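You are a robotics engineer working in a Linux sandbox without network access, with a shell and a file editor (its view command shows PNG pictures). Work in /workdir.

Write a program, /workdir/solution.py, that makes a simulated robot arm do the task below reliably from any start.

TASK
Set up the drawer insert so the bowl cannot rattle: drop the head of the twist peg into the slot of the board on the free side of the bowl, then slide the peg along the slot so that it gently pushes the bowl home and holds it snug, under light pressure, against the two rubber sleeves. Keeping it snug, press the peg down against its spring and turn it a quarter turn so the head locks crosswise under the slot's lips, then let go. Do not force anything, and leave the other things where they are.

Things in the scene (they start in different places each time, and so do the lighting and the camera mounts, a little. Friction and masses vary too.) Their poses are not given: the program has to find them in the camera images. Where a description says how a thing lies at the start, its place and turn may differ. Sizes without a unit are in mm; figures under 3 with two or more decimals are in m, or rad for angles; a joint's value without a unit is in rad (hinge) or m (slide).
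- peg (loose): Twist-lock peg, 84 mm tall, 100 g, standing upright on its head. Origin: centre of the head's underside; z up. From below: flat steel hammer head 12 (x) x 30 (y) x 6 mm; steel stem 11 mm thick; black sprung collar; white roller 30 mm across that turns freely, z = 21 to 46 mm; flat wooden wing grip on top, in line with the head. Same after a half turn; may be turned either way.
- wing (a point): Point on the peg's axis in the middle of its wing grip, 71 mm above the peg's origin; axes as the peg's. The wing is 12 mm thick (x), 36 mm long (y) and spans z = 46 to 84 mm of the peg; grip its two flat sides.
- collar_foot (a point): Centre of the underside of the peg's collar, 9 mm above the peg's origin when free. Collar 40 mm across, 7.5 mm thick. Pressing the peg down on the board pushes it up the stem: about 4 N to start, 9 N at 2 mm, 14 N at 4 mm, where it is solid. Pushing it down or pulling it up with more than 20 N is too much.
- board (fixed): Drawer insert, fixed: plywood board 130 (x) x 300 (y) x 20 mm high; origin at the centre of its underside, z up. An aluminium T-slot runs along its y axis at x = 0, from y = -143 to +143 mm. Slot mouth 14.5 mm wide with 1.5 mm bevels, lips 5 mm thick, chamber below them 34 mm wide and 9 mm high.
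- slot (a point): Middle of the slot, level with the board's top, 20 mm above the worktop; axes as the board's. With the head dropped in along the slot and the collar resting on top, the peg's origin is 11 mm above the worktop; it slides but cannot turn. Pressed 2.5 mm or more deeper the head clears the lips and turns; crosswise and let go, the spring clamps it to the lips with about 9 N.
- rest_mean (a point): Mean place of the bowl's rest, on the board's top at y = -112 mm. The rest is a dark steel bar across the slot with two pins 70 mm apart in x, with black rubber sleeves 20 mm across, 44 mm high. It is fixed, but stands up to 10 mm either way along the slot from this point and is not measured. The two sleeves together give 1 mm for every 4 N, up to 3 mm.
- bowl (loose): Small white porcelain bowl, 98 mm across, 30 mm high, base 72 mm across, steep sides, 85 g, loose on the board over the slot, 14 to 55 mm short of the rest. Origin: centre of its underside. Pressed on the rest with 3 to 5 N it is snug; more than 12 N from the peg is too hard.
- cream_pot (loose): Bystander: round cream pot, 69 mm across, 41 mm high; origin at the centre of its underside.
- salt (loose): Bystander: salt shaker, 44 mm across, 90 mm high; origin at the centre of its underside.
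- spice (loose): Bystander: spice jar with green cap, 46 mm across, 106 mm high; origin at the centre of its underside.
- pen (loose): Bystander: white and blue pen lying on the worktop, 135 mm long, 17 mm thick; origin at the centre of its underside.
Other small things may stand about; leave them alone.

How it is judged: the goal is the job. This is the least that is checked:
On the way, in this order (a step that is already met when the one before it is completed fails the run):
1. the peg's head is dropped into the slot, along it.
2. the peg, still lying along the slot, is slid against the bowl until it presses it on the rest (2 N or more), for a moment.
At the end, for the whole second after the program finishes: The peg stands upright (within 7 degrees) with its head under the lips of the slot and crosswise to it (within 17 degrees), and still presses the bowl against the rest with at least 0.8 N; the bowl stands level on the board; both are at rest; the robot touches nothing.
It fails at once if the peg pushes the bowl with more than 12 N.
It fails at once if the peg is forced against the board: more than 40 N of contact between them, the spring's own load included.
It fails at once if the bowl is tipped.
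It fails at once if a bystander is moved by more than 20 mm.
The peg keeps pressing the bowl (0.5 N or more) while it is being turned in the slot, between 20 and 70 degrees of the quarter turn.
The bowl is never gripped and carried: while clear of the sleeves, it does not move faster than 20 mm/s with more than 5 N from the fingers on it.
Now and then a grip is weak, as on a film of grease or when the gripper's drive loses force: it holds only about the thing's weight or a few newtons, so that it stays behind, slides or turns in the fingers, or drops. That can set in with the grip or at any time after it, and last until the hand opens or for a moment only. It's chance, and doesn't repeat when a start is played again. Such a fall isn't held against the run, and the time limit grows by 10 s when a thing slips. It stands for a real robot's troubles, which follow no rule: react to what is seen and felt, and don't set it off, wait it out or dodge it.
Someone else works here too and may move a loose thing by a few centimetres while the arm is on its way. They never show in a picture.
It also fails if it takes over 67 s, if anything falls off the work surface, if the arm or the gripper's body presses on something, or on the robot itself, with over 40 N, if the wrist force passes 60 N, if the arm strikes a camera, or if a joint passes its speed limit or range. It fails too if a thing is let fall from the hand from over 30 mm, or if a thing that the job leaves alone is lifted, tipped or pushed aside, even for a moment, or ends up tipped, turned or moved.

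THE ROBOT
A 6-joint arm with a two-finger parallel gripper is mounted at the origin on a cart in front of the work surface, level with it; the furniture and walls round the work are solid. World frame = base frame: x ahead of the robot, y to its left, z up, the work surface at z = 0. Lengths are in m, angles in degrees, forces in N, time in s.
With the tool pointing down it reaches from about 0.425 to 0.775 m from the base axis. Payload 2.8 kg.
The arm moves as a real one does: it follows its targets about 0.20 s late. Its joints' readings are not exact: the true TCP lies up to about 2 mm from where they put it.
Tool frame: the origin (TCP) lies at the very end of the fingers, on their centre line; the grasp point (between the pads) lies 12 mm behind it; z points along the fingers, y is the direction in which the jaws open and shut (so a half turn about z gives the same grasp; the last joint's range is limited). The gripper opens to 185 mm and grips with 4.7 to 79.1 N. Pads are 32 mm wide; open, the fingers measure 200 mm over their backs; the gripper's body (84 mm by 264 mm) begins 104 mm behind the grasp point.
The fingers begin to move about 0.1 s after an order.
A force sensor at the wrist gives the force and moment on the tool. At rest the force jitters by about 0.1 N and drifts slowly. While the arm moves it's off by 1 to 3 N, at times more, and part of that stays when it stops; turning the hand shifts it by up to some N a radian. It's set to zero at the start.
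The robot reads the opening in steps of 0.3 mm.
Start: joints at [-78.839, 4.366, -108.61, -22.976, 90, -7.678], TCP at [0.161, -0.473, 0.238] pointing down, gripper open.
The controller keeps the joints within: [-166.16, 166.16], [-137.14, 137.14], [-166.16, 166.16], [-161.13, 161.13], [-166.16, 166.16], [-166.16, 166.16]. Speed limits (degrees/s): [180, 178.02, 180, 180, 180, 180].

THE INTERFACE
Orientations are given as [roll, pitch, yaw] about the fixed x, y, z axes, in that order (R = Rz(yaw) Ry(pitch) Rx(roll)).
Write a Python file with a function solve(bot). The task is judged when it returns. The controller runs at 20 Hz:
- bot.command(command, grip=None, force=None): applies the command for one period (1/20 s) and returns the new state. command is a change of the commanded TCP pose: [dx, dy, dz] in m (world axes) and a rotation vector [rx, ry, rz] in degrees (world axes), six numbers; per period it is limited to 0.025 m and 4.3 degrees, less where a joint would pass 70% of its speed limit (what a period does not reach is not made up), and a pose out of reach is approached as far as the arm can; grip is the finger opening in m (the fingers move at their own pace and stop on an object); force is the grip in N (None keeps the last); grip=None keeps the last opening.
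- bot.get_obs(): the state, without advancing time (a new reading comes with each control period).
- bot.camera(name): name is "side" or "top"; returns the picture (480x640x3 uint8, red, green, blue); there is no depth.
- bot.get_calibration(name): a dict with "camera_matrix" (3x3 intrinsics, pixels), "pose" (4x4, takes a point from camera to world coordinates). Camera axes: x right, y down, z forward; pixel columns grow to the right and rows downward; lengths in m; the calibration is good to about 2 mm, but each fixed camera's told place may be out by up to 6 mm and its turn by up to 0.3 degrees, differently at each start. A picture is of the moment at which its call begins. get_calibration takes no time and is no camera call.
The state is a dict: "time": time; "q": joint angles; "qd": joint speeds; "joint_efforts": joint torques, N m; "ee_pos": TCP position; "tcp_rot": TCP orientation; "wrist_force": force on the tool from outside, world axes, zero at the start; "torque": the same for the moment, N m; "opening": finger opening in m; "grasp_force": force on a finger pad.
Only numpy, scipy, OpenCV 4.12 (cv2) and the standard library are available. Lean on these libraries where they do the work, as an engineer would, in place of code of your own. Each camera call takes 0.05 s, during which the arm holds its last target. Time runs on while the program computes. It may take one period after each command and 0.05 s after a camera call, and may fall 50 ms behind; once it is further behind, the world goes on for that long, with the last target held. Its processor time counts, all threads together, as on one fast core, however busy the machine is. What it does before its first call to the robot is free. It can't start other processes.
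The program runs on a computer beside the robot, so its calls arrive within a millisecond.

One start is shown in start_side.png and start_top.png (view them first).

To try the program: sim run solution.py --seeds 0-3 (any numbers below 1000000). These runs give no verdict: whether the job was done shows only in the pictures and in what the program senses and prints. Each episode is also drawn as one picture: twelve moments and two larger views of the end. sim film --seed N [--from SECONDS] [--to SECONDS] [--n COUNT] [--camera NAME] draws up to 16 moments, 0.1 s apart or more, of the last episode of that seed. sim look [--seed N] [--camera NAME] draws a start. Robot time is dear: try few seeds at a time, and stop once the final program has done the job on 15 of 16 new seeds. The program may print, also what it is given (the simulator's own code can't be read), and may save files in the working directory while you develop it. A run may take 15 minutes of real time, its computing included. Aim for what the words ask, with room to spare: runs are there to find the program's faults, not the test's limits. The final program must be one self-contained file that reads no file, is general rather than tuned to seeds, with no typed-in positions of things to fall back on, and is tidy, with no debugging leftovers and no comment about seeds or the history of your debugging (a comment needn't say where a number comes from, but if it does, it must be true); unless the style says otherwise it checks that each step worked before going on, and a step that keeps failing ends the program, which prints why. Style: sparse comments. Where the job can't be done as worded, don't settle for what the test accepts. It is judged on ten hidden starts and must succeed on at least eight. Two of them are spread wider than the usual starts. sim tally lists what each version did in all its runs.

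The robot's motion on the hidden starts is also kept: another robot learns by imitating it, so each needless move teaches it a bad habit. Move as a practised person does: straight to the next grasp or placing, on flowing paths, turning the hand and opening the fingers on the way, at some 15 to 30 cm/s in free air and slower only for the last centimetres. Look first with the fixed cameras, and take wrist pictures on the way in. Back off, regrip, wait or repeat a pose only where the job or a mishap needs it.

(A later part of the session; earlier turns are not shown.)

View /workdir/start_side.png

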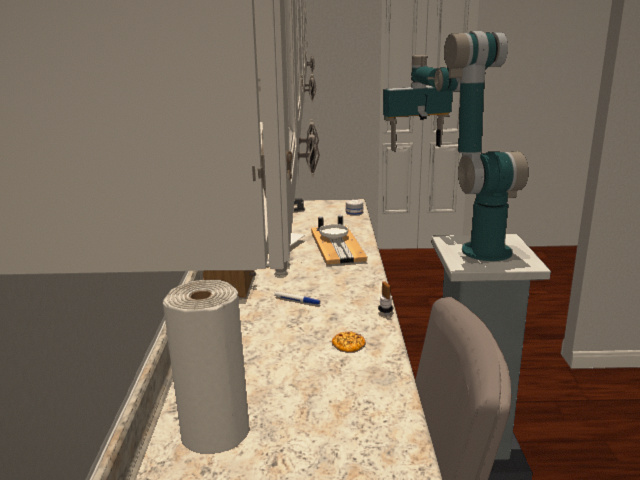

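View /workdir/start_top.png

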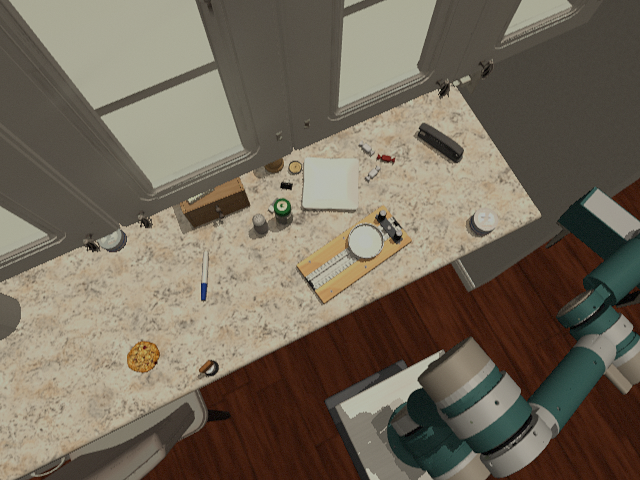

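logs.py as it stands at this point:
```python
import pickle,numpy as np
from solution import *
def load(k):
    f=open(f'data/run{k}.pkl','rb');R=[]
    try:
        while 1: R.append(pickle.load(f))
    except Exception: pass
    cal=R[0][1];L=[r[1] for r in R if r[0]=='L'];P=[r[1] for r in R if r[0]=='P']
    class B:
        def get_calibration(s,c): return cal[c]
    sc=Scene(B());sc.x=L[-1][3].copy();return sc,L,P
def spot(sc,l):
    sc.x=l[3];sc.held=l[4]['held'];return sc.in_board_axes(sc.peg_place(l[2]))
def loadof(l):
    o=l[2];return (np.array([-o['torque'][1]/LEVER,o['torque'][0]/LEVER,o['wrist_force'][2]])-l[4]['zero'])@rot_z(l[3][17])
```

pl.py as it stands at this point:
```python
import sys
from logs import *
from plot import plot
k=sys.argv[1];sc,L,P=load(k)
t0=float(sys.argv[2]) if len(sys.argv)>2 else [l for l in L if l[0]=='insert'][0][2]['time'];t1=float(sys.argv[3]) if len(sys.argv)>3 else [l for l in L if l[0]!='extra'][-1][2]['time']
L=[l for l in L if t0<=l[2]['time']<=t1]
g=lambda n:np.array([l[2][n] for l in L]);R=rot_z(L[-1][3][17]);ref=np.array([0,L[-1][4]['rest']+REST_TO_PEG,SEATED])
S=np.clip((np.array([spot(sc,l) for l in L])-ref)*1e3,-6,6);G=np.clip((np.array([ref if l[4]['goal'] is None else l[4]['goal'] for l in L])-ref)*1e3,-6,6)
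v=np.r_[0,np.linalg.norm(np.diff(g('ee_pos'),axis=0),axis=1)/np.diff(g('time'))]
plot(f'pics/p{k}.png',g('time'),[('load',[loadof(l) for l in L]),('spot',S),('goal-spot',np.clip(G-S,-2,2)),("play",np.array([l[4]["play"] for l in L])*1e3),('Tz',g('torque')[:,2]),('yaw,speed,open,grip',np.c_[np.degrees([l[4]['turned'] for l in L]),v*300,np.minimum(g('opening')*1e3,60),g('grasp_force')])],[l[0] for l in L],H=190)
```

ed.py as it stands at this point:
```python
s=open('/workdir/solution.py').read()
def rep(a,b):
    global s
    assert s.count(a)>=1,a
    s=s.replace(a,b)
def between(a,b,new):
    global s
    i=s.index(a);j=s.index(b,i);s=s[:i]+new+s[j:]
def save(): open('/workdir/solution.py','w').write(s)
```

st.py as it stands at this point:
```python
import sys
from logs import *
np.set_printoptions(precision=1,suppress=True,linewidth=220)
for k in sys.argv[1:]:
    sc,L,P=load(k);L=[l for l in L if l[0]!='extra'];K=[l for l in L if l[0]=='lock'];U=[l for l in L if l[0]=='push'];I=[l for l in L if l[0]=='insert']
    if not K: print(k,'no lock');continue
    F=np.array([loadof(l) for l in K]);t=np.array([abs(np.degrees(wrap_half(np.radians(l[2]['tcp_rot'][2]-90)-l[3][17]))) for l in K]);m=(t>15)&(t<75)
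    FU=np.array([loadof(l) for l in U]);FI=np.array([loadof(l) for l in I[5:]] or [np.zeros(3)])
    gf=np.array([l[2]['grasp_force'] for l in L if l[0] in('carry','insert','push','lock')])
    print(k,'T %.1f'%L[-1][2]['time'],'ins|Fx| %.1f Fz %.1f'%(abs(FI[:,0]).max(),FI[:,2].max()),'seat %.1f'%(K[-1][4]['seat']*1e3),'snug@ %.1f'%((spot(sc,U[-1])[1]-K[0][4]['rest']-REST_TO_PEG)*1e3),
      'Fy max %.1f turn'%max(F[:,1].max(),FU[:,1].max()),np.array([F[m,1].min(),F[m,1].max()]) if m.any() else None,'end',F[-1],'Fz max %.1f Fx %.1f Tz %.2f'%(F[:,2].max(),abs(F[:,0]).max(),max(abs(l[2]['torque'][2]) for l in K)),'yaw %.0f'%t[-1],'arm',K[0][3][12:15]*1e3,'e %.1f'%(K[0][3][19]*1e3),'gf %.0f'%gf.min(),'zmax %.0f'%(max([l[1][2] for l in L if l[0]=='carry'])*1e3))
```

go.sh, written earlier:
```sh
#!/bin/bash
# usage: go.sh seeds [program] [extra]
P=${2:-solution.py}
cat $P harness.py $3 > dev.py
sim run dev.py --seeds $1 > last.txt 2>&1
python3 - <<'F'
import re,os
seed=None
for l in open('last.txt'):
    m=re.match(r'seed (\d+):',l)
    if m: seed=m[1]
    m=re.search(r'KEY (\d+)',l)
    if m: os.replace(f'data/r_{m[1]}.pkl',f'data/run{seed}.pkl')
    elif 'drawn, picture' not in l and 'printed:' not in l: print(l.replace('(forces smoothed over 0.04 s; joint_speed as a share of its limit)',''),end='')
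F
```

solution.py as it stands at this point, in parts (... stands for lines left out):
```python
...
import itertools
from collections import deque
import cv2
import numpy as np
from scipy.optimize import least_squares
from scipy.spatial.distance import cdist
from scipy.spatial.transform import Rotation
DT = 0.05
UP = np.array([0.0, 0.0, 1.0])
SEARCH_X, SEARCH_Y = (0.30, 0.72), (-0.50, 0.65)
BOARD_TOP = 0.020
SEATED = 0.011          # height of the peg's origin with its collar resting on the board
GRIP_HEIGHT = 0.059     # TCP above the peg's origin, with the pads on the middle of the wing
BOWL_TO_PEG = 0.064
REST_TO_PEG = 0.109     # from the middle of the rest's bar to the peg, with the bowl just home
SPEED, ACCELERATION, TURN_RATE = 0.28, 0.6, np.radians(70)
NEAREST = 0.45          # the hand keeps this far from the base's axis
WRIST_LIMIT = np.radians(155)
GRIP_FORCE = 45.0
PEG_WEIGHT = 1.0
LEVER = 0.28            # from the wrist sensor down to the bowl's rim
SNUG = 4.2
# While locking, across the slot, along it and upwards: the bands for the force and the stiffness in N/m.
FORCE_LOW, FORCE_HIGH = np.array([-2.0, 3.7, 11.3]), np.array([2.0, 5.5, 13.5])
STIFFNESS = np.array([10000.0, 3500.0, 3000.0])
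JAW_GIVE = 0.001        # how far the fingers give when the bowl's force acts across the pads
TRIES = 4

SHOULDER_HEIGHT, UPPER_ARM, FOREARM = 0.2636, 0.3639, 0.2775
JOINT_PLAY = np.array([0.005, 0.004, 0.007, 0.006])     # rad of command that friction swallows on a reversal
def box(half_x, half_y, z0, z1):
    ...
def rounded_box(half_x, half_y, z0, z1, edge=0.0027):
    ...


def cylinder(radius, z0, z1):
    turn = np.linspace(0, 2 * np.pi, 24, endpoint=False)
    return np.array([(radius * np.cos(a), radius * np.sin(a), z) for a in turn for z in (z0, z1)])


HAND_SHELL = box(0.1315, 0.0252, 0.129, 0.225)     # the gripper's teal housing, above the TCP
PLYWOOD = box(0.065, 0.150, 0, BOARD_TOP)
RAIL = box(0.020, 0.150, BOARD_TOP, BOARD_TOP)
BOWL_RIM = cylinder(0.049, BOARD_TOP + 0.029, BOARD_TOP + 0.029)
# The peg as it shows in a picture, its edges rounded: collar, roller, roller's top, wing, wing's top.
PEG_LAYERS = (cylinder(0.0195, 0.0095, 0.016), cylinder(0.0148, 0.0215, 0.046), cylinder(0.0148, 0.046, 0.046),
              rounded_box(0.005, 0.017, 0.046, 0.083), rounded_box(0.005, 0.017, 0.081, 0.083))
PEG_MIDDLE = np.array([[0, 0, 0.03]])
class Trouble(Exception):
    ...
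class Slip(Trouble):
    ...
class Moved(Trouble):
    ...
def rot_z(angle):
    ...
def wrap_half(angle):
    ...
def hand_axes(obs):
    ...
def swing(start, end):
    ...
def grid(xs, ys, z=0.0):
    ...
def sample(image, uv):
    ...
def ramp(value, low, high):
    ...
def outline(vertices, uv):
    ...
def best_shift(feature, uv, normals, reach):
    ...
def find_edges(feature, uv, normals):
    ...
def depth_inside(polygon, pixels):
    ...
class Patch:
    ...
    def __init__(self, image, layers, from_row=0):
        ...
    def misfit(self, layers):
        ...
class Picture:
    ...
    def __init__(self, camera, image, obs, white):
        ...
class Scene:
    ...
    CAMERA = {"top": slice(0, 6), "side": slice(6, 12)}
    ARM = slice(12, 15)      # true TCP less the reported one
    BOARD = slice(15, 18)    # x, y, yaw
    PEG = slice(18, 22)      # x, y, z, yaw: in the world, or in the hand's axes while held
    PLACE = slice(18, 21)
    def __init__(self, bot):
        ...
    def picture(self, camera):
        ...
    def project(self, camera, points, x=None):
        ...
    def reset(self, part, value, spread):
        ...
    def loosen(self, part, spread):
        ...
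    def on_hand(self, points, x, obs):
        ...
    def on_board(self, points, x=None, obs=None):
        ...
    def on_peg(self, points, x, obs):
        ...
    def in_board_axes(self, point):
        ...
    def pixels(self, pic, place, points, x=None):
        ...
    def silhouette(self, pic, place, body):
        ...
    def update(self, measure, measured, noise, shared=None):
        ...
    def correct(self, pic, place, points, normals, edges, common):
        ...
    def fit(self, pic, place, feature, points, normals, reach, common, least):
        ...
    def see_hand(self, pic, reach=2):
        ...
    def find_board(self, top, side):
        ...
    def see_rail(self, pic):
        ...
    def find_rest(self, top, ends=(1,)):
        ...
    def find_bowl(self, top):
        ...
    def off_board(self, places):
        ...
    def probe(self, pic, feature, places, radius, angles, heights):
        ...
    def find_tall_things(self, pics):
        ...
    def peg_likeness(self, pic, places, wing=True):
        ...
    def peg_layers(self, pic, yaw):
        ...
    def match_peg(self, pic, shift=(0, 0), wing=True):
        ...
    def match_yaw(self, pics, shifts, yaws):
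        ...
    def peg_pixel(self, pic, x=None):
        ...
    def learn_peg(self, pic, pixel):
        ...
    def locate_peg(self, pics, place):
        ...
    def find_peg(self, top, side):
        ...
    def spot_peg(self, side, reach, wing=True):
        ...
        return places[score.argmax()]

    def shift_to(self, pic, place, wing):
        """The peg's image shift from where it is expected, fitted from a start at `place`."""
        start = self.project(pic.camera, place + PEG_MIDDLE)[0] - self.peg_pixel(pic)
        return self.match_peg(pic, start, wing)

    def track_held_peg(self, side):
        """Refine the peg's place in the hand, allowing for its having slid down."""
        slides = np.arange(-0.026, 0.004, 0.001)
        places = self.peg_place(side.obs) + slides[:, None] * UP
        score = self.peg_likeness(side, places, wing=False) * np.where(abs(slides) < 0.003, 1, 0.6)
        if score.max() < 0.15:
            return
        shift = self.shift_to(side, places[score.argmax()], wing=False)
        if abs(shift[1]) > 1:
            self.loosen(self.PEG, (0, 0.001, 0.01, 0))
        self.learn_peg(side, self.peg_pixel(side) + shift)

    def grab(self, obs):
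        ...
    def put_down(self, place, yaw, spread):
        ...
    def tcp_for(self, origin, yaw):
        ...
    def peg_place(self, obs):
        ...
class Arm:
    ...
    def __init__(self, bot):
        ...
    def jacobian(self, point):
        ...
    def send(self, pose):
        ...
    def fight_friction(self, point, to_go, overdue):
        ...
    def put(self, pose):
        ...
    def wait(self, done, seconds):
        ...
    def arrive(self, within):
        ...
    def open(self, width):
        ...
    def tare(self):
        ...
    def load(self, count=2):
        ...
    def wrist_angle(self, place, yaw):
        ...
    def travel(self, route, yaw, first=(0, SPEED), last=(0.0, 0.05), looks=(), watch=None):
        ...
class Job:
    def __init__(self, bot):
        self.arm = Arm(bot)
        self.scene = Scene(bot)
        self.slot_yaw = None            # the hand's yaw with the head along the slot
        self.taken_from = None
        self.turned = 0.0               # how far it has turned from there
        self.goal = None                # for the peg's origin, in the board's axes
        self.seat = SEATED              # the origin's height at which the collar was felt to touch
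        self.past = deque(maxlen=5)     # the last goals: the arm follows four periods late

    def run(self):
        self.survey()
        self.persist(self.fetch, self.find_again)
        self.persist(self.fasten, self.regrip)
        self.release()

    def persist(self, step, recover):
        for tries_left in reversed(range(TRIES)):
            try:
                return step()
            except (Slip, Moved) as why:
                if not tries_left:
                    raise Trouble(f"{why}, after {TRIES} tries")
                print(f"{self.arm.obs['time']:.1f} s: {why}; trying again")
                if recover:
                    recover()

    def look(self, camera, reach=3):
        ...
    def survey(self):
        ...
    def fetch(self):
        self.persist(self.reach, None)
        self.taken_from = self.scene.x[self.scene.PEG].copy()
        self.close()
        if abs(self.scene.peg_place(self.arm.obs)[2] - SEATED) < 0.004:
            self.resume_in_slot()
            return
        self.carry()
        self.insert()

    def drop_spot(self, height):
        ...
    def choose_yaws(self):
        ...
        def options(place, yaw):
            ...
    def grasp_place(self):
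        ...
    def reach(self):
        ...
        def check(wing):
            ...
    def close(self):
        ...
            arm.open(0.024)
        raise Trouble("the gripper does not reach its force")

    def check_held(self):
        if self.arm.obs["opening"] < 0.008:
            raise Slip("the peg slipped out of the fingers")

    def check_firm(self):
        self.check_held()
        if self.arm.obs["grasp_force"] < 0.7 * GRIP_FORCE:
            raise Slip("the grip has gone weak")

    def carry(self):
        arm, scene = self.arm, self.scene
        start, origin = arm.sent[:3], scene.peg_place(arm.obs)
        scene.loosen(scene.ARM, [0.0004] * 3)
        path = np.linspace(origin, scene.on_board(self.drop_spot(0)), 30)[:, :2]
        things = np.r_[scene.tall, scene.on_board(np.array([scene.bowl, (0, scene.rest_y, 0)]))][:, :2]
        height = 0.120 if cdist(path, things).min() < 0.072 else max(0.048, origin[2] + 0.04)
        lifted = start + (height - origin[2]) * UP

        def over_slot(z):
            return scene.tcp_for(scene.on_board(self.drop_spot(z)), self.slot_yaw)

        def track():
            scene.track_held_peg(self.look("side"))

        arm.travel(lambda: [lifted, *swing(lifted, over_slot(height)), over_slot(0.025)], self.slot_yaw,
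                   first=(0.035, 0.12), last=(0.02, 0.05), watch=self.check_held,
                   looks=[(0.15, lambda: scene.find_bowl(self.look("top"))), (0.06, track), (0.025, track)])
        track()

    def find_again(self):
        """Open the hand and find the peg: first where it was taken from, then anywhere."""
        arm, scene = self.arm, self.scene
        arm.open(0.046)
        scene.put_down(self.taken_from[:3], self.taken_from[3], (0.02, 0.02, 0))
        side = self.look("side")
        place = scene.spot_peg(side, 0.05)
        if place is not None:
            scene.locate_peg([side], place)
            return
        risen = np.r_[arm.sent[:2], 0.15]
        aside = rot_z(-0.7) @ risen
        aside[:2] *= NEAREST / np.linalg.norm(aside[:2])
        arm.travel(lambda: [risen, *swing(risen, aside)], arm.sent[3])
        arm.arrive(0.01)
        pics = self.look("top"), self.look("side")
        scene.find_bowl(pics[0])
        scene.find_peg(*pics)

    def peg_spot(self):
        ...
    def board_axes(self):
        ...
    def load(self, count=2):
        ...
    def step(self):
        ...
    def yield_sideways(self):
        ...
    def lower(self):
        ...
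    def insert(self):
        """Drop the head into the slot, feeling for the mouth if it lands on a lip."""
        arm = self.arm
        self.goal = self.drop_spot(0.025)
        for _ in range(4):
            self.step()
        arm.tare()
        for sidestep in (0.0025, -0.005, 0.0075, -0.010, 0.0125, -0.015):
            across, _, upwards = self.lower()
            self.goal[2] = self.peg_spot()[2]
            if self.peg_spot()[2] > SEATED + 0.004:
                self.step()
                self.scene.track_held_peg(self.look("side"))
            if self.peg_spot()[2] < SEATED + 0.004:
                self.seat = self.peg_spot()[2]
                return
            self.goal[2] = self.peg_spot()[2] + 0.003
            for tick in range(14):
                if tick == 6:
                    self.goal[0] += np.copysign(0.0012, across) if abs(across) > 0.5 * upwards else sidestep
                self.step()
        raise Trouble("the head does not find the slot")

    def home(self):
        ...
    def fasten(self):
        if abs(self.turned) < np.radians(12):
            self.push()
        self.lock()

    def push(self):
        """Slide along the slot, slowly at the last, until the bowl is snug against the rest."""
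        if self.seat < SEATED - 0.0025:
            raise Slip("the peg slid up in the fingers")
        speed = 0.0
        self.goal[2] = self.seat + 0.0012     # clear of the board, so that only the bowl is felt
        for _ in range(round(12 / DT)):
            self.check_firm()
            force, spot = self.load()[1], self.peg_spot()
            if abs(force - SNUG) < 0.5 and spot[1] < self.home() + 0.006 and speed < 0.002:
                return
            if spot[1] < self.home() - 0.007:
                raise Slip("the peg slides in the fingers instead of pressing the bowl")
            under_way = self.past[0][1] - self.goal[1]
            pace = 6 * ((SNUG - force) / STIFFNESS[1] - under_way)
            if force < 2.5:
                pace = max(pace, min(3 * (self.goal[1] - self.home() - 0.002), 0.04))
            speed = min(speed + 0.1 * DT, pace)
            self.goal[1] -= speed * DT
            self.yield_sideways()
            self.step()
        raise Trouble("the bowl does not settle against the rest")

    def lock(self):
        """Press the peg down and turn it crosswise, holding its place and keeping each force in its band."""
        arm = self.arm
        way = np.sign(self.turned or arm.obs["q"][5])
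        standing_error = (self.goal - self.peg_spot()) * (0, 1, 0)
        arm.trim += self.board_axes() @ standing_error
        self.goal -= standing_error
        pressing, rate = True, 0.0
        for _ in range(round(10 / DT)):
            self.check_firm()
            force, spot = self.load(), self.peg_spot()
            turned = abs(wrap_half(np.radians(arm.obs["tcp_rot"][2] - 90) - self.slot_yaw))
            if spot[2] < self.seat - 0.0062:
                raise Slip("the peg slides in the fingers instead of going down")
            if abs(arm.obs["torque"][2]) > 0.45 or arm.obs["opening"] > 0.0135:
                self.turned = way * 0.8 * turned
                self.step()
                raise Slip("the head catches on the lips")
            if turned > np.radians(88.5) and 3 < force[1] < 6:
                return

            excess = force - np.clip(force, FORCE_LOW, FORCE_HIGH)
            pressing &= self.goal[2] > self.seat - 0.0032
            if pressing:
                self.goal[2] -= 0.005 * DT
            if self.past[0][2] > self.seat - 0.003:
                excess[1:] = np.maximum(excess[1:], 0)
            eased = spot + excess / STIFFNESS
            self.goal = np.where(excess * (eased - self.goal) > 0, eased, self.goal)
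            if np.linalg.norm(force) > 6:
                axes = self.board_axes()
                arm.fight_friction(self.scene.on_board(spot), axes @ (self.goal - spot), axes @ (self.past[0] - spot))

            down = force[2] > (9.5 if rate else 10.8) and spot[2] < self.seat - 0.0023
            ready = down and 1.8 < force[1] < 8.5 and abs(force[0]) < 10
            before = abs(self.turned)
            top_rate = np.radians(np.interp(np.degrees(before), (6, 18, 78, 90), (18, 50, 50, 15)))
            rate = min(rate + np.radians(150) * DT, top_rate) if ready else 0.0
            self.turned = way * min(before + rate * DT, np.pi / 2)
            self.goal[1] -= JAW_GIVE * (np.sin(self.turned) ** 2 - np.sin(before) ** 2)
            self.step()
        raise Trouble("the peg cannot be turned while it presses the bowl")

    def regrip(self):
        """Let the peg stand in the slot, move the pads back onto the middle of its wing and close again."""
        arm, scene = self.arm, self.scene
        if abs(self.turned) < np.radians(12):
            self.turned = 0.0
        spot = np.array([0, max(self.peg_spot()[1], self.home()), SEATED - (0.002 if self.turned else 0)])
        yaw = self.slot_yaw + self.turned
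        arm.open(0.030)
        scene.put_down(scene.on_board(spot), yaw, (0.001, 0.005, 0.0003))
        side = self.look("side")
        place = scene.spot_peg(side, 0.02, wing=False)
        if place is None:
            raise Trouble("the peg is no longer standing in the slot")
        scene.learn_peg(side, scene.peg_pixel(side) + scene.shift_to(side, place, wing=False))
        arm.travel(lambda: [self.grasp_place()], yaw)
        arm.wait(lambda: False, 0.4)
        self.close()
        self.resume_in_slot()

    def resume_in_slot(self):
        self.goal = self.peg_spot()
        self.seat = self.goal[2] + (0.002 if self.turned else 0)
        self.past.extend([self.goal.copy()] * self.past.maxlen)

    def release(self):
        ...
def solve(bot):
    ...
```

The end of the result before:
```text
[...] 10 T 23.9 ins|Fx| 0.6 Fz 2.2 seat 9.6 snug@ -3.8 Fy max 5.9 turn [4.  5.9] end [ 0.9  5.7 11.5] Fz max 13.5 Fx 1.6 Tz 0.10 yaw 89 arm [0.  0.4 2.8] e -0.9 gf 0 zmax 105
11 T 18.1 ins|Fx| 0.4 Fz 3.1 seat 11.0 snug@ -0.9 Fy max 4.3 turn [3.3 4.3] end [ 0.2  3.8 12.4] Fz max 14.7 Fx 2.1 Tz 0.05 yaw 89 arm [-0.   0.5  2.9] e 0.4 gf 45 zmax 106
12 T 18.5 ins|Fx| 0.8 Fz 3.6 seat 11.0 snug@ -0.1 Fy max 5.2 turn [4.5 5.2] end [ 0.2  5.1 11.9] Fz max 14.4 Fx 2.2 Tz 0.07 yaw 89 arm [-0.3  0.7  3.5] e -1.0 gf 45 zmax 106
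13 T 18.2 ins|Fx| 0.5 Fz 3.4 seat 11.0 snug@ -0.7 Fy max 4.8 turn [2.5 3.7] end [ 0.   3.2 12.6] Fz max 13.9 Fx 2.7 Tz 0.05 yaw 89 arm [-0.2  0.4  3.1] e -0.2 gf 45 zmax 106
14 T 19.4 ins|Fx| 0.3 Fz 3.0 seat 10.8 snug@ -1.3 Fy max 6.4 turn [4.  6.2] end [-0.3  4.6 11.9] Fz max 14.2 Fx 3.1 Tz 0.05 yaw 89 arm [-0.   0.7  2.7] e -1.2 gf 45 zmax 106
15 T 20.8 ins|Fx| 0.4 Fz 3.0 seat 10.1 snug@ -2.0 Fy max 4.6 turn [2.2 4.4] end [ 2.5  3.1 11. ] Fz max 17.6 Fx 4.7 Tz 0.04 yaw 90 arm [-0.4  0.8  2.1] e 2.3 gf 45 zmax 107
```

```bash
cd /workdir; cat > rp.py <<'E'
import sys,solution
from logs import *
np.set_printoptions(precision=2,suppress=True,linewidth=220)
R={k:load(k) for k in (0,1,4,5,6,7,11,12,14)}
def replay(k):
    sc0,L,P=R[k]
    class B:
        def get_calibration(s,c): return sc0.calibration[c]
    sc=Scene(B());W=L[-1][4]['white'];pics=[(p[0],Picture(p[1],p[3],p[2],W[p[1]])) for p in P]
    for t,p in pics[:2]: sc.see_hand(p,7)
    sc.find_board(pics[0][1],pics[1][1]);sc.find_peg(pics[0][1],pics[1][1]);out=[]
    for t,p in pics[2:]:
        if t=='reach':
            sc.see_hand(p,3)
            if p.camera=='side': a=sc.match_peg(p,wing=False)
            if p.camera=='side' and not out: out+=list(sc.match_peg(p))
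        if t=='carry':
            if not sc.held: sc.grab([l for l in L if l[0]=='close'][-1][2]);sc.loosen(sc.ARM,[.0004]*3);arm=sc.x[12:15]*1e3;e=sc.x[19]*1e3;sh=[]
            sc.see_hand(p,3)
            if p.camera=='side': sh.append(sc.match_peg(p,wing=False))
    return np.r_[sc.x[:12]*1e3,arm,e,out,a,np.mean(sh,0)]
for z0,z1 in eval(sys.argv[1]):
    solution.HAND_SHELL=box(.1315,.0252,z0,z1)
    A=np.array([replay(k) for k in R]);print(z0,z1);print(A.mean(0));print(A.std(0))
E
OMP_NUM_THREADS=1 OPENBLAS_NUM_THREADS=1 python3 rp.py "[(.129,.225),(.131,.227),(.133,.229),(.134,.230)]"; sim film --seed 10 --from 4.5 --to 11 --n 16 --camera side; sim film --seed 7 --from 4 --to 9 --n 8 --camera side
```

```text
0.129 0.225
[ 0.67 -2.9  -0.69  1.   -0.89  0.82  0.19 -1.54 -0.74 -0.49 -1.71 -2.53 -0.09  0.32  2.2  -0.43 -0.17  0.12 -0.11  0.29  0.12  0.45]
[1.61 1.64 2.27 1.69 2.18 2.88 1.9  1.1  1.9  1.51 2.3  2.04 0.16 0.18 0.27 0.06 0.07 0.13 0.14 0.13 0.18 0.1 ]
0.131 0.227
[ 0.62 -2.61 -0.02  0.54 -0.94  0.83  0.01 -0.34 -0.27 -0.85 -1.78 -2.39 -0.07  0.22  1.19 -0.14 -0.14  0.09 -0.09  0.17  0.07  0.26]
[1.65 1.75 2.33 1.64 2.12 2.89 1.92 0.83 1.45 1.66 2.12 2.13 0.15 0.17 0.29 0.14 0.05 0.1  0.12 0.11 0.17 0.11]
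0.133 0.229
[ 0.6  -2.26  0.66  0.04 -0.98  0.73 -0.06  0.85  0.55 -0.98 -1.78 -2.26 -0.07  0.11  0.27  0.14 -0.1   0.07 -0.05  0.07  0.05  0.1 ]
[1.69 1.87 2.28 1.58 2.23 2.9  1.9  1.06 2.2  1.59 2.15 2.15 0.16 0.18 0.24 0.22 0.04 0.09 0.1  0.1  0.15 0.1 ]
0.134 0.23
[ 0.7  -2.04  0.97 -0.27 -0.89  0.77 -0.01  1.43  0.99 -1.04 -1.78 -2.27 -0.07  0.05 -0.22  0.29 -0.09  0.05 -0.05  0.02  0.04  0.01]
[1.68 1.92 2.27 1.6  2.18 2.87 1.94 0.89 1.87 2.01 2.02 2.16 0.15 0.19 0.23 0.25 0.06 0.09 0.1  0.09 0.16 0.1 ]
picture: /workdir/pics/part_0_10.png
picture: /workdir/pics/part_1_7.png
```

View /workdir/pics/part_0_10.png

View /workdir/pics/part_1_7.png

```bash
cd /workdir; sed -i 's/box(0.1315, 0.0252, 0.129, 0.225)/box(0.1315, 0.0252, 0.1335, 0.2295)/' solution.py; python3 pl.py 9 4; python3 pl.py 10 4.5; python3 pl.py 15; python3 - <<'E'
from logs import *
np.set_printoptions(precision=2,suppress=True,linewidth=200)
for k,a,b in ((10,5.1,6.4),):
  sc,L,P=load(k)
  for l in L:
    o=l[2]
    if a<o['time']<b: print(l[0],'%.2f'%o['time'],o['ee_pos']*1e3,o['wrist_force'],o['torque'],'%.1f %.1f'%(o['opening']*1e3,o['grasp_force']))
E
```

View /workdir/pics/p9.png

View /workdir/pics/p15.png

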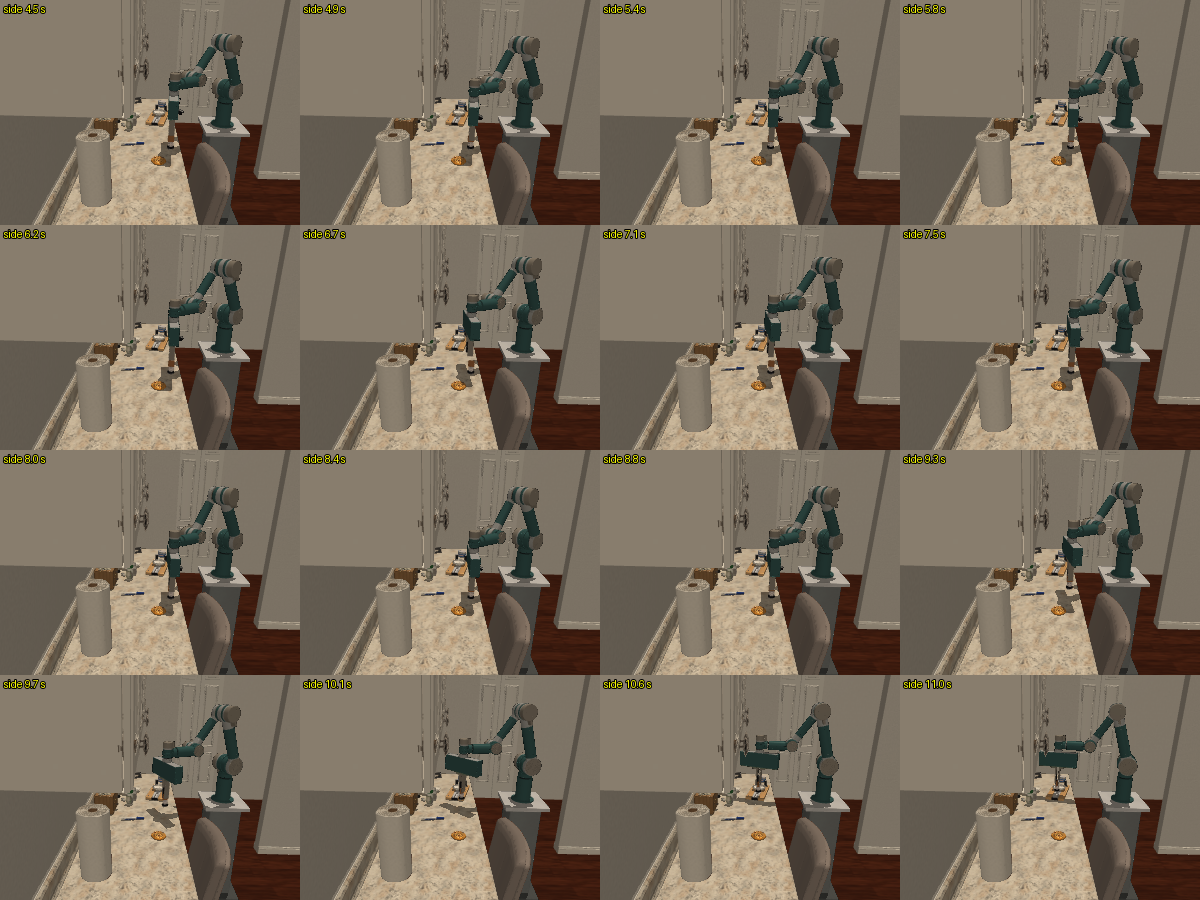

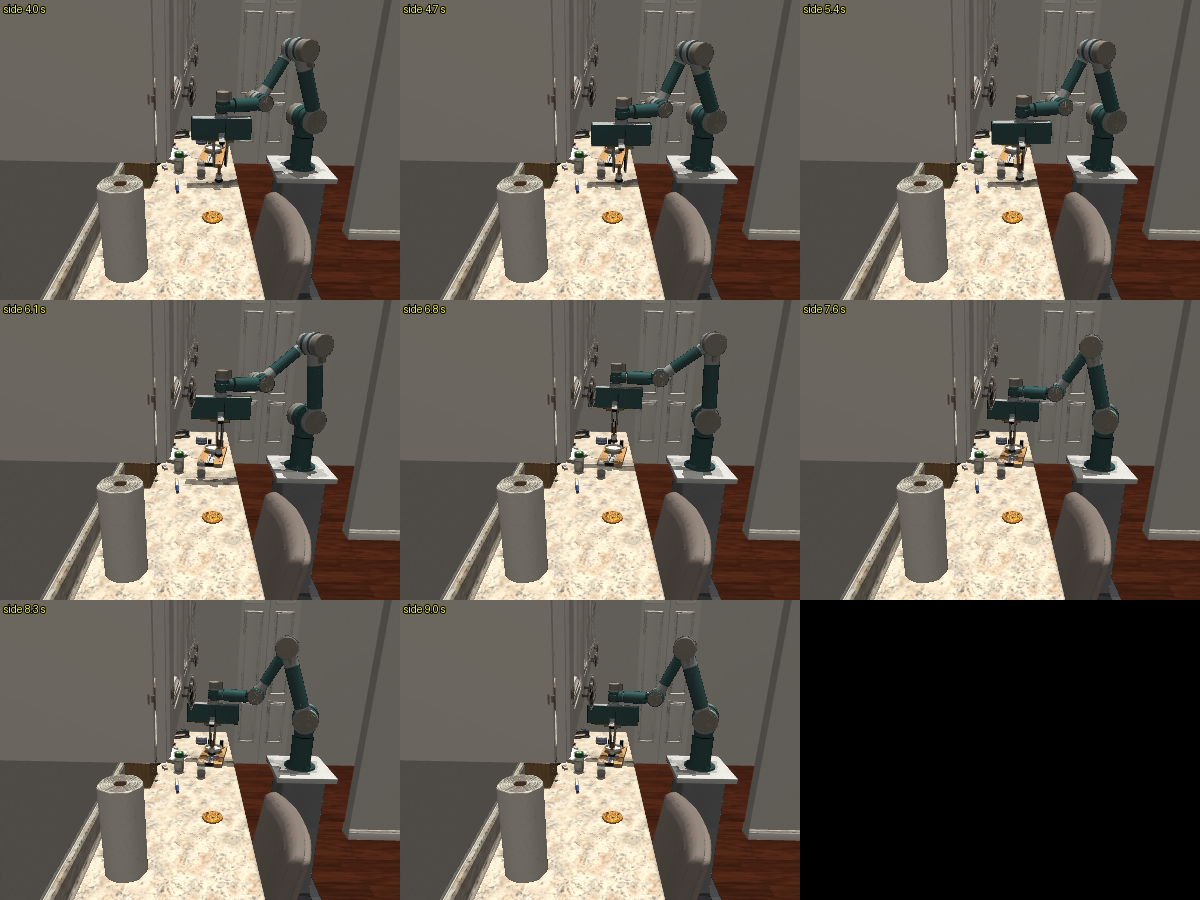

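```text
reach 5.14 [404.23 407.38  59.22] [ 0.1  -1.86 -0.23] [0.05 0.   0.06] 45.9 0.0
reach 5.19 [404.58 407.19  58.98] [ 0.36 -1.52 -0.36] [0.06 0.   0.07] 45.9 0.0
close 5.24 [404.86 407.04  58.89] [ 0.4  -1.68  0.06] [ 0.05 -0.01  0.05] 45.9 0.0
close 5.29 [405.08 406.89  58.84] [ 0.56 -1.73 -0.07] [ 0.05 -0.    0.05] 45.9 0.0
close 5.34 [405.21 406.72  58.73] [ 0.73 -1.67 -0.1 ] [ 0.05 -0.    0.06] 41.8 0.0
close 5.39 [405.3  406.61  58.68] [ 0.63 -1.52 -0.16] [ 0.05 -0.    0.05] 34.3 0.0
close 5.44 [405.36 406.49  58.57] [ 0.67 -1.71 -0.13] [ 0.05 -0.    0.04] 25.6 0.0
close 5.49 [405.42 406.38  58.5 ] [ 0.55 -1.48 -0.06] [0.05 0.   0.05] 16.5 0.0
close 5.54 [405.44 406.37  58.49] [ 0.02 -1.73  1.2 ] [0.02 0.15 0.05] 11.9 45.0
carry 5.59 [405.45 406.36  58.48] [ 0.04 -1.47  1.01] [0.05 0.11 0.05] 11.9 45.0
carry 5.64 [405.47 406.36  58.49] [ 0.05 -1.43  1.15] [0.07 0.14 0.05] 11.9 45.0
carry 5.69 [405.44 406.35  58.44] [ 0.01 -1.37  0.97] [0.06 0.12 0.06] 11.9 45.0
carry 5.74 [405.47 406.34  58.48] [ 0.31 -1.36  0.44] [0.13 0.03 0.06] 11.9 14.2
carry 5.79 [405.48 406.32  58.49] [ 0.54 -1.15  0.46] [ 0.18 -0.02  0.06] 11.9 6.8
carry 5.84 [404.85 405.78  58.4 ] [ 1.01 -1.45 -0.74] [ 0.12 -0.07  0.05] 11.9 6.3
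carry 5.89 [403.69 404.79  59.  ] [ 0.88 -1.27 -1.55] [ 0.1  -0.02  0.06] 11.9 6.2
carry 5.94 [402.63 403.96  60.97] [ 0.39 -1.67 -1.52] [0.04 0.04 0.05] 11.9 6.2
carry 5.99 [402.48 403.82  64.83] [-0.23 -1.35 -1.24] [0.01 0.02 0.05] 11.9 6.2
carry 6.04 [403.07 404.28  70.28] [ 0.59 -0.92 -0.56] [0.03 0.   0.06] 11.9 6.2
carry 6.09 [403.8  404.87  76.4 ] [ 0.38 -1.21 -0.36] [0.09 0.   0.05] 11.9 6.2
carry 6.14 [404.46 404.84  82.41] [ 0.26 -1.54 -0.96] [0.11 0.01 0.06] 11.9 6.1
carry 6.19 [405.11 403.9   87.98] [-0.18 -1.75 -0.24] [0.13 0.02 0.05] 4.4 0.0
find_again 6.24 [405.96 401.72  92.97] [-0.3  -1.72 -0.66] [0.08 0.09 0.05] 1.6 0.0
find_again 6.29 [408.13 398.83  98.18] [ 0.05 -1.91 -0.74] [0.13 0.05 0.06] 0.6 0.0
find_again 6.34 [410.93 395.   102.97] [ 1.32 -0.63  0.47] [ 0.13 -0.01  0.05] 4.7 0.0
find_again 6.39 [413.01 389.71 105.94] [ 0.97 -1.8   0.83] [ 0.08 -0.02  0.06] 12.2 0.0
```

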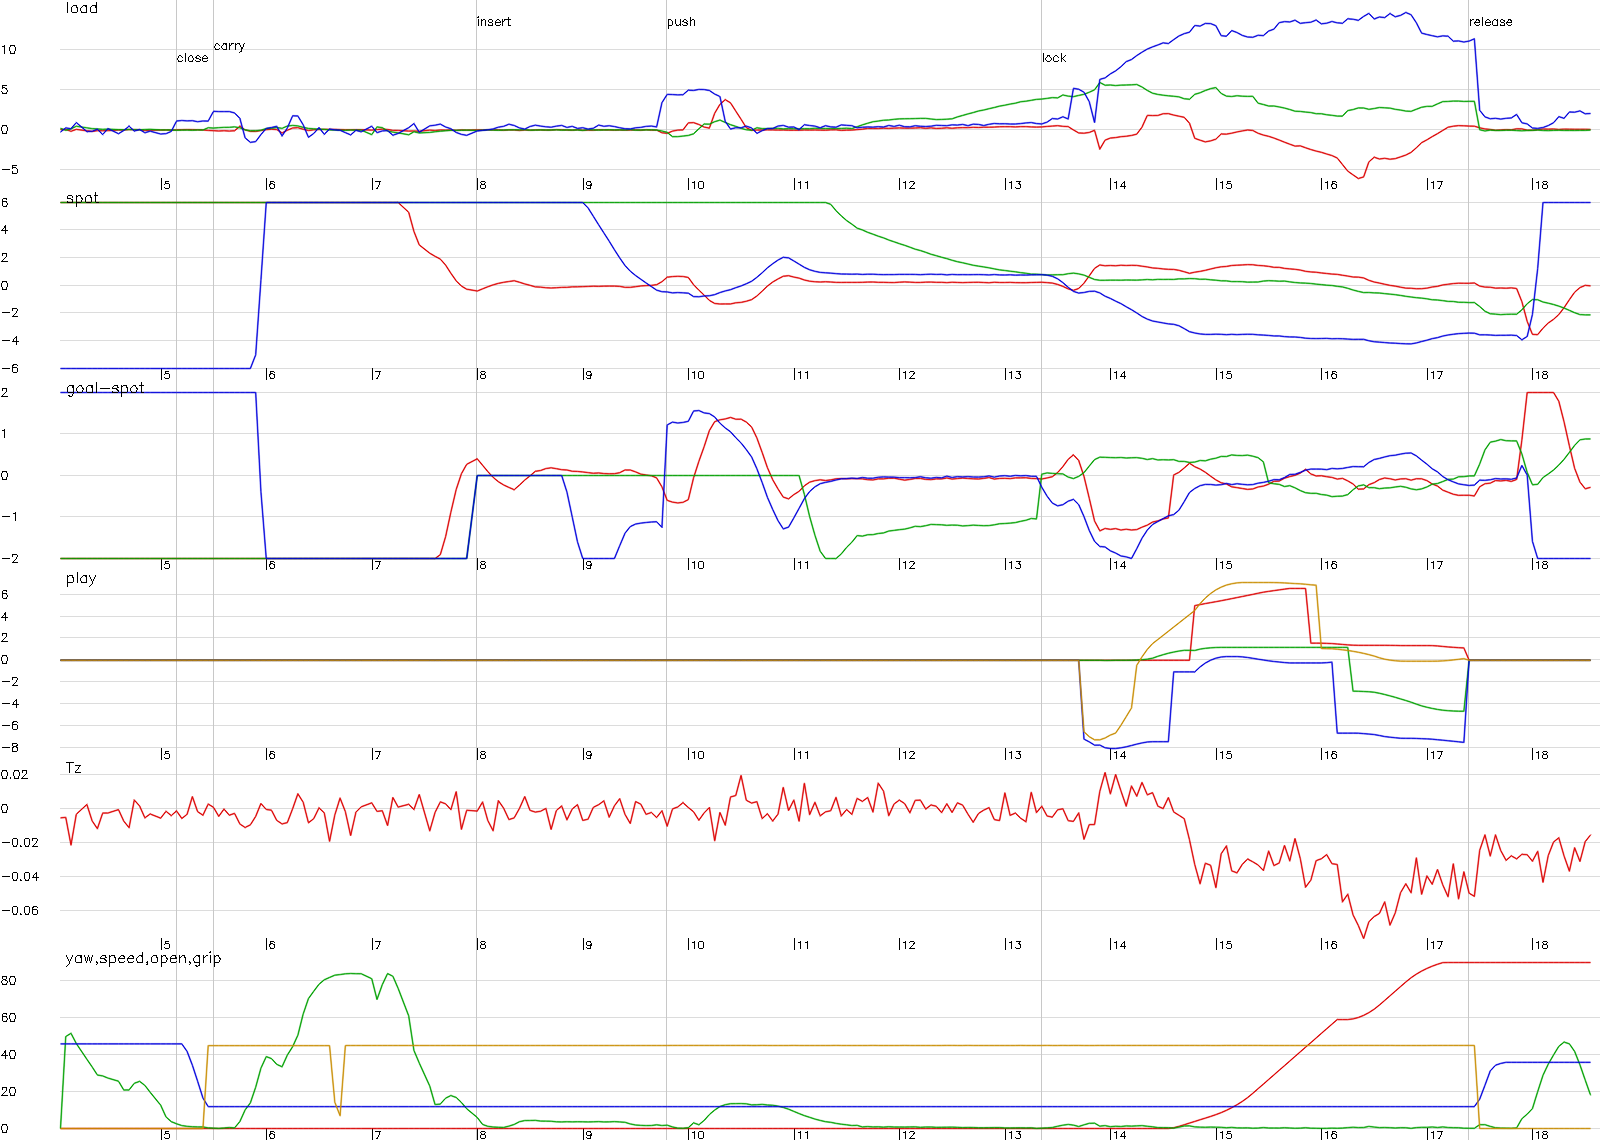

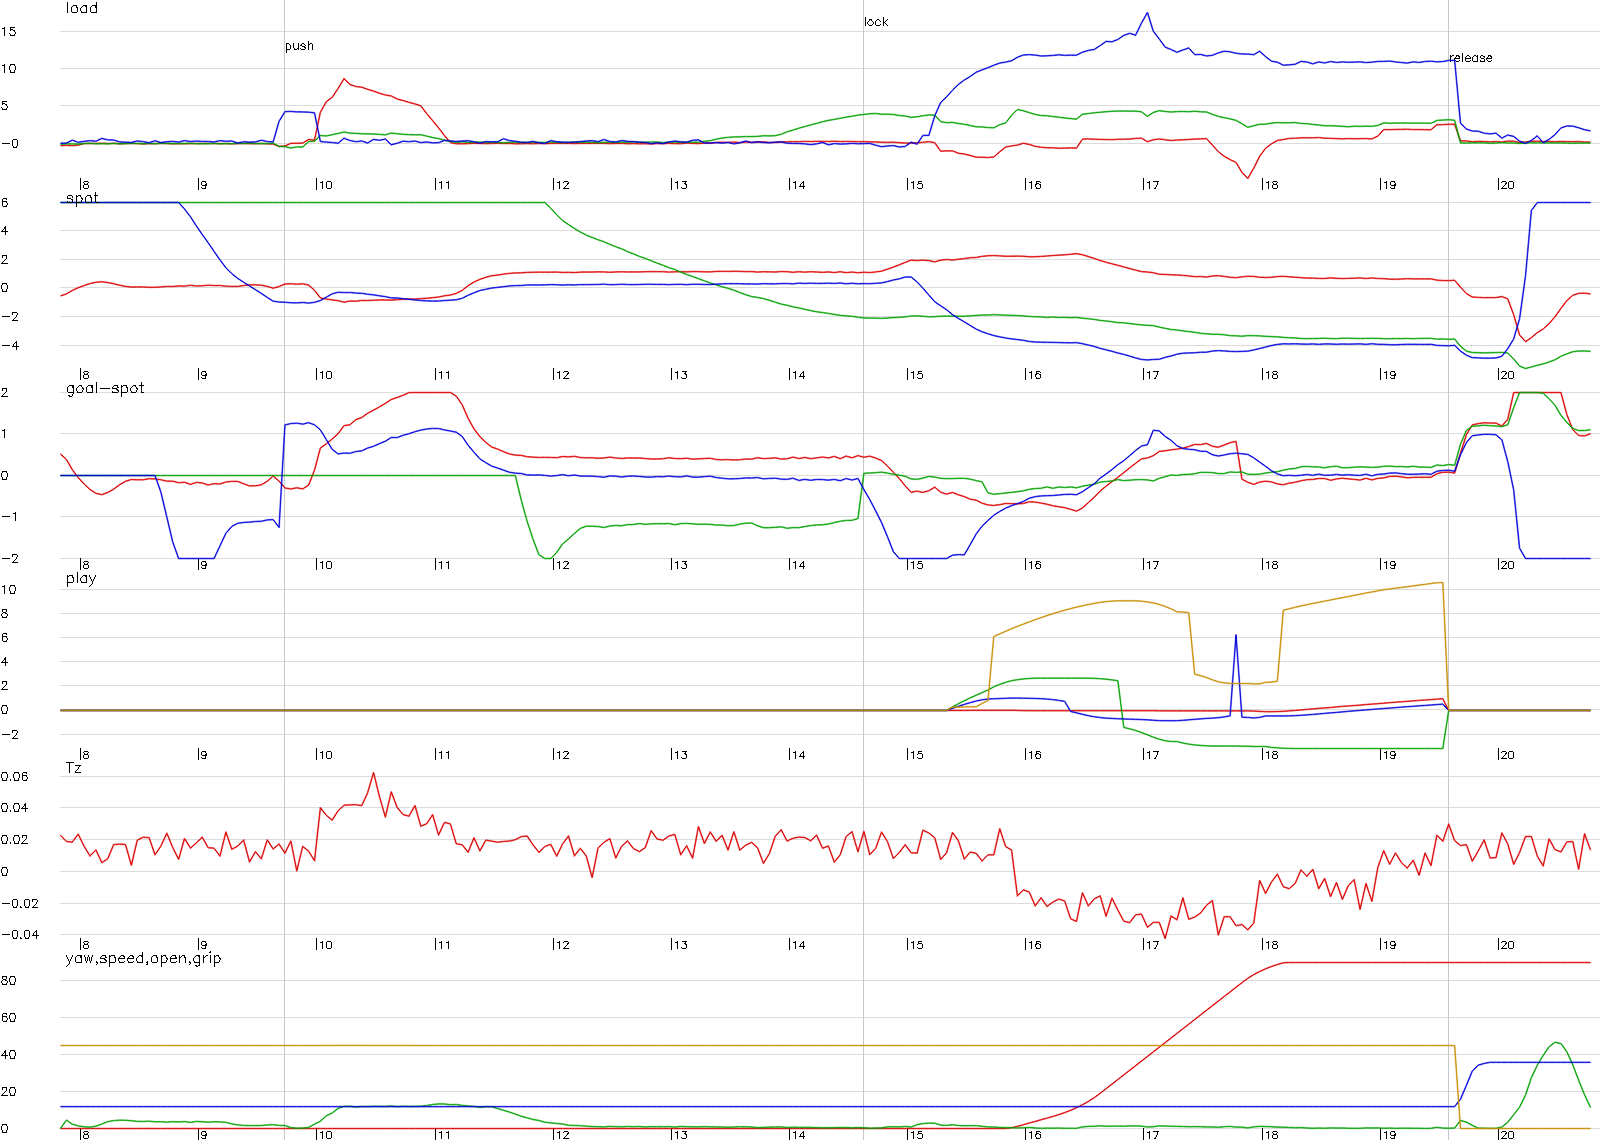

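```bash
cd /workdir; python3 - <<'E'
from ed import *
rep("np.array([-2.0, 3.7, 11.3]), np.array([2.0, 5.5, 13.5])","np.array([-2.0, 3.9, 11.0]), np.array([2.0, 5.0, 12.7])")
# vision: one way to take in a fresh sighting
between("    def track_held_peg","    def grab(",'''    def track_peg(self, side, place, slip):
        """Learn from the peg's lower part, seen near `place`; if that is a surprise, it may have slipped."""
        shift = self.shift_to(side, place, wing=False)
        if np.linalg.norm(shift) > 0.7:
            self.loosen(self.PLACE, slip)
        self.learn_peg(side, self.peg_pixel(side) + shift)

    def track_held_peg(self, side):
        slides = np.arange(-0.026, 0.012, 0.001)
        places = self.peg_place(side.obs) + slides[:, None] * UP
        score = self.peg_likeness(side, places, wing=False) * np.where(abs(slides) < 0.003, 1, 0.6)
        if score.max() > 0.15:
            self.track_peg(side, places[score.argmax()], slip=(0, 0.001, 0.01))

''')
rep("""        self.persist(self.reach, None)
""","""        if np.linalg.norm(self.grasp_place() - self.arm.obs["ee_pos"]) > 0.005:
            self.persist(self.reach)
""")
rep("def persist(self, step, recover):","def persist(self, step, recover=None):")
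between("    def check_firm","    def carry(",'''    def weak(self):
        return self.arm.obs["grasp_force"] < 0.7 * GRIP_FORCE

    def check_firm(self):
        self.check_held()
        if self.weak():
            raise Slip("the grip has gone weak")

''')
rep("""        arm.travel(lambda: [lifted,""","""        def watch():
            self.check_held()
            if arm.obs["ee_pos"][2] < start[2] + 0.015:
                self.check_firm()

        arm.travel(lambda: [lifted,""")
rep("watch=self.check_held,","watch=watch,")
between("    def find_again","        risen = np.r_[arm.sent",'''    def set_down(self):
        arm = self.arm
        pose = np.r_[self.scene.tcp_for(self.taken_from[:3], self.taken_from[3]), self.taken_from[3]]
        bottom, pose[2] = pose[2], arm.obs["ee_pos"][2]
        for _ in range(6):
            arm.put(pose)
        while pose[2] > bottom and arm.load()[2] < 4:
            pose = pose - (0, 0, 0.02 * DT, 0)
            arm.put(pose)
        arm.arrive(0.002)

    def find_again(self):
        """Put the peg back if it is still in the hand. Look where it was taken from, then everywhere."""
        arm, scene = self.arm, self.scene
        in_hand = scene.held and arm.obs["opening"] > 0.008
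        if in_hand:
            self.set_down()
        arm.open(0.046)
        scene.put_down(self.taken_from[:3], self.taken_from[3], (0.001, 0.001, 0))
        side = self.look("side")
        place = scene.spot_peg(side, 0.02, wing=False) if in_hand else scene.spot_peg(side, 0.05)
        if place is not None:
            if in_hand:
                scene.track_peg(side, place, slip=(0.01, 0.01, 0))
            else:
                scene.locate_peg([side], place)
            return
''')
rep("self.taken_from = self.scene.x[self.scene.PEG].copy()","self.taken_from = np.r_[self.scene.x[self.scene.PLACE], self.arm.sent[3]]")
between("            across, _, upwards = self.lower()","                self.seat =",'''            across, _, upwards = self.lower()
            self.goal[2] = self.peg_spot()[2]
            if abs(self.goal[2] - SEATED) > 0.0025:
                self.step()
                self.scene.track_held_peg(self.look("side"))
            if self.peg_spot()[2] < SEATED + 0.004:
''')
rep("""        if self.seat < SEATED - 0.0025:
            raise Slip("the peg slid up in the fingers")
""","""        if self.seat < SEATED - 0.0025 or abs(self.scene.x[self.scene.PLACE][2] + GRIP_HEIGHT) > 0.006:
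            raise Slip("the peg has slid in the fingers")
""")
rep("""        if abs(self.turned) < np.radians(12):
            self.push()""","""        if not self.turned:
            self.push()""")
rep("pressing, rate = True, 0.0","pressed_for, rate = 0, 0.0")
rep("""                self.turned = way * 0.8 * turned
                self.step()
""","")
between("            pressing &=","            self.goal = np.where",'''            if pressed_for or self.goal[2] < self.seat - 0.0029 or force[2] > FORCE_LOW[2]:
                pressed_for += 1
            else:
                self.goal[2] -= 0.005 * DT
            if pressed_for < self.past.maxlen:
                excess[1:] = np.maximum(excess[1:], 0)
            eased = spot + np.clip(excess / STIFFNESS, -0.0008, 0.002)
''')
rep("down = force[2] > (9.5 if rate else 10.8) and spot[2] < self.seat - 0.0023","down = force[2] - 0.15 * abs(force[0]) > (9.3 if rate else 10.5)")
between("        if abs(self.turned) < np.radians(12):\n            self.turned = 0.0","        arm.travel(lambda: [self.grasp_place()]",'''        turned = wrap_half(np.radians(arm.obs["tcp_rot"][2] - 90) - self.slot_yaw)
        if abs(turned) < np.radians(18):     # too little of the head is under the lips to trust
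            self.turned = 0.0
        yaw = self.slot_yaw + self.turned
        arm.put(np.r_[arm.sent[:3], yaw])
        arm.wait(lambda: abs(wrap_half(np.radians(arm.obs["tcp_rot"][2] - 90) - yaw)) < 0.03, 0.6)
        across, along, _ = self.peg_spot()
        spot = np.array([np.clip(across, -0.001, 0.001), max(along, self.home() - 0.001), self.standing_height()])
        arm.open(0.030)
        scene.put_down(scene.on_board(spot), yaw, (0.001, 0.002, 0.0003))
        side = self.look("side")
        place = scene.spot_peg(side, 0.02, wing=False)
        if place is None:
            raise Trouble("the peg is no longer standing in the slot")
        scene.track_peg(side, place, slip=(0.003, 0.01, 0))
''')
rep("""        self.seat = self.goal[2] + (0.002 if self.turned else 0)
""","""        self.seat = self.goal[2] + SEATED - self.standing_height()
""")
rep("    def regrip(self):","""    def standing_height(self):
        return SEATED - (0.002 if self.turned else 0)

    def regrip(self):""")
save()
E
cat > emu_t.py <<'E'

_SPEC=SPEC
_cmd=_Bot.command
def _emu(s,c,grip=None,force=None):
    phase,after,kind,dur=_SPEC
    st=s.__dict__.setdefault('st',dict(n=0,on=0,done=False))
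    t=s.tag()
    if t==phase or st['n']: st['n']+=1
    active=st['n']>after and not st['done']
    if active:
        if not st['on']: print('EMU on at %.2f in %s turned %.0f'%(s.b.get_obs()['time'],t,np.degrees(s.job.turned)))
        st['on']+=1
        if st['on']>dur or (grip or 0)>0.015: st['done']=True;active=False
    if active:
        force=4.7
        if kind in('free','freeweak'): grip=0.0128
    o=_cmd(s,c,grip,force)
    if active or (st['done'] and st['on']>dur and st['n']<after+dur+5):
        o=dict(o)
        if kind in('grease','free'): o['grasp_force']=45.
        if kind in('free','freeweak'):
            o['opening']=0.012
            if phase=='carry' and st['on']>dur: o['opening']=s.b.get_obs()['opening']
    return o
_Bot.command=_emu
E
cat > emu.sh <<'E'
sed "s/=SPEC/=$2/" emu_t.py > emu.py; echo "== $2"; ./go.sh $1 solution.py emu.py | grep -v ' run$'; python3 st.py $1
E
bash emu.sh 4 "('push',20,'free',999)"; bash emu.sh 5 "('lock',8,'grease',999)"; bash emu.sh 6 "('lock',45,'free',999)"; bash emu.sh 11 "('carry',6,'weak',999)"; bash emu.sh 12 "('lock',24,'free',999)"
```

```text
== ('push',20,'free',999)
seed 4: ran (27.08 s, 0.08 s of it while the program computed)
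  peaks : {'wrist_N': 14.02, 'joint_speed': 0.28}
    EMU on at 10.58 in push turned 0
    15.1 s: the peg slides in the fingers instead of pressing the bowl; trying again
    The peg is locked against the bowl.
4 T 25.7 ins|Fx| 0.5 Fz 3.2 seat 10.9 snug@ -2.0 Fy max 6.3 turn [3.6 6.3] end [ 0.   5.3 11.5] Fz max 13.3 Fx 6.9 Tz 0.07 yaw 89 arm [-0.6 -0.1  0.2] e 0.5 gf 0 zmax 108
== ('lock',8,'grease',999)
seed 5: ran (30.48 s, 0.08 s of it while the program computed)
  peaks : {'wrist_N': 13.88, 'joint_speed': 0.28}
    EMU on at 13.93 in lock turned 0
    16.4 s: the peg slides in the fingers instead of going down; trying again
    21.5 s: the peg slides in the fingers instead of pressing the bowl; trying again
    The peg is locked against the bowl.
5 T 29.1 ins|Fx| 0.7 Fz 3.1 seat 11.0 snug@ -2.9 Fy max 5.3 turn [3.4 4.6] end [-0.1  4.4 10.9] Fz max 13.7 Fx 7.1 Tz 0.06 yaw 89 arm [-0.2  0.  -0.2] e -0.3 gf 5 zmax 108
== ('lock',45,'free',999)
seed 6: ran (27.74 s, 0.09 s of it while the program computed)
  peaks : {'wrist_N': 21.53, 'joint_speed': 0.3}
    EMU on at 15.49 in lock turned 13
    15.9 s: the peg slides in the fingers instead of going down; trying again
    The peg is locked against the bowl.
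6 T 26.4 ins|Fx| 0.4 Fz 3.0 seat 11.0 snug@ -0.2 Fy max 6.4 turn [3.7 5.5] end [-0.6  5.  12. ] Fz max 13.8 Fx 14.1 Tz 0.10 yaw 89 arm [-0.3 -0.1  0.4] e -0.2 gf 1 zmax 108
== ('carry',6,'weak',999)
seed 11: ran (21.24 s, 0.09 s of it while the program computed)
  peaks : {'wrist_N': 13.95, 'joint_speed': 0.29}
    EMU on at 5.09 in carry turned 0
    5.1 s: the grip has gone weak; trying again
    The peg is locked against the bowl.
11 T 19.9 ins|Fx| 0.6 Fz 2.9 seat 11.2 snug@ -1.5 Fy max 5.1 turn [3.9 5.1] end [-0.2  4.9 11.4] Fz max 14.3 Fx 1.9 Tz 0.05 yaw 89 arm [-0.5  0.6 -0. ] e 0.9 gf 5 zmax 108
== ('lock',24,'free',999)
seed 12: ran (26.73 s, 0.08 s of it while the program computed)
  peaks : {'wrist_N': 12.89, 'joint_speed': 0.28}
    EMU on at 15.13 in lock turned 0
    15.5 s: the peg slides in the fingers instead of going down; trying again
    The peg is locked against the bowl.
12 T 25.4 ins|Fx| 0.5 Fz 3.1 seat 11.0 snug@ -1.3 Fy max 6.2 turn [4.  5.6] end [ 0.7  4.8 11.4] Fz max 12.8 Fx 2.2 Tz 0.08 yaw 90 arm [-0.4  0.3  0.6] e -0.5 gf 0 zmax 107
```

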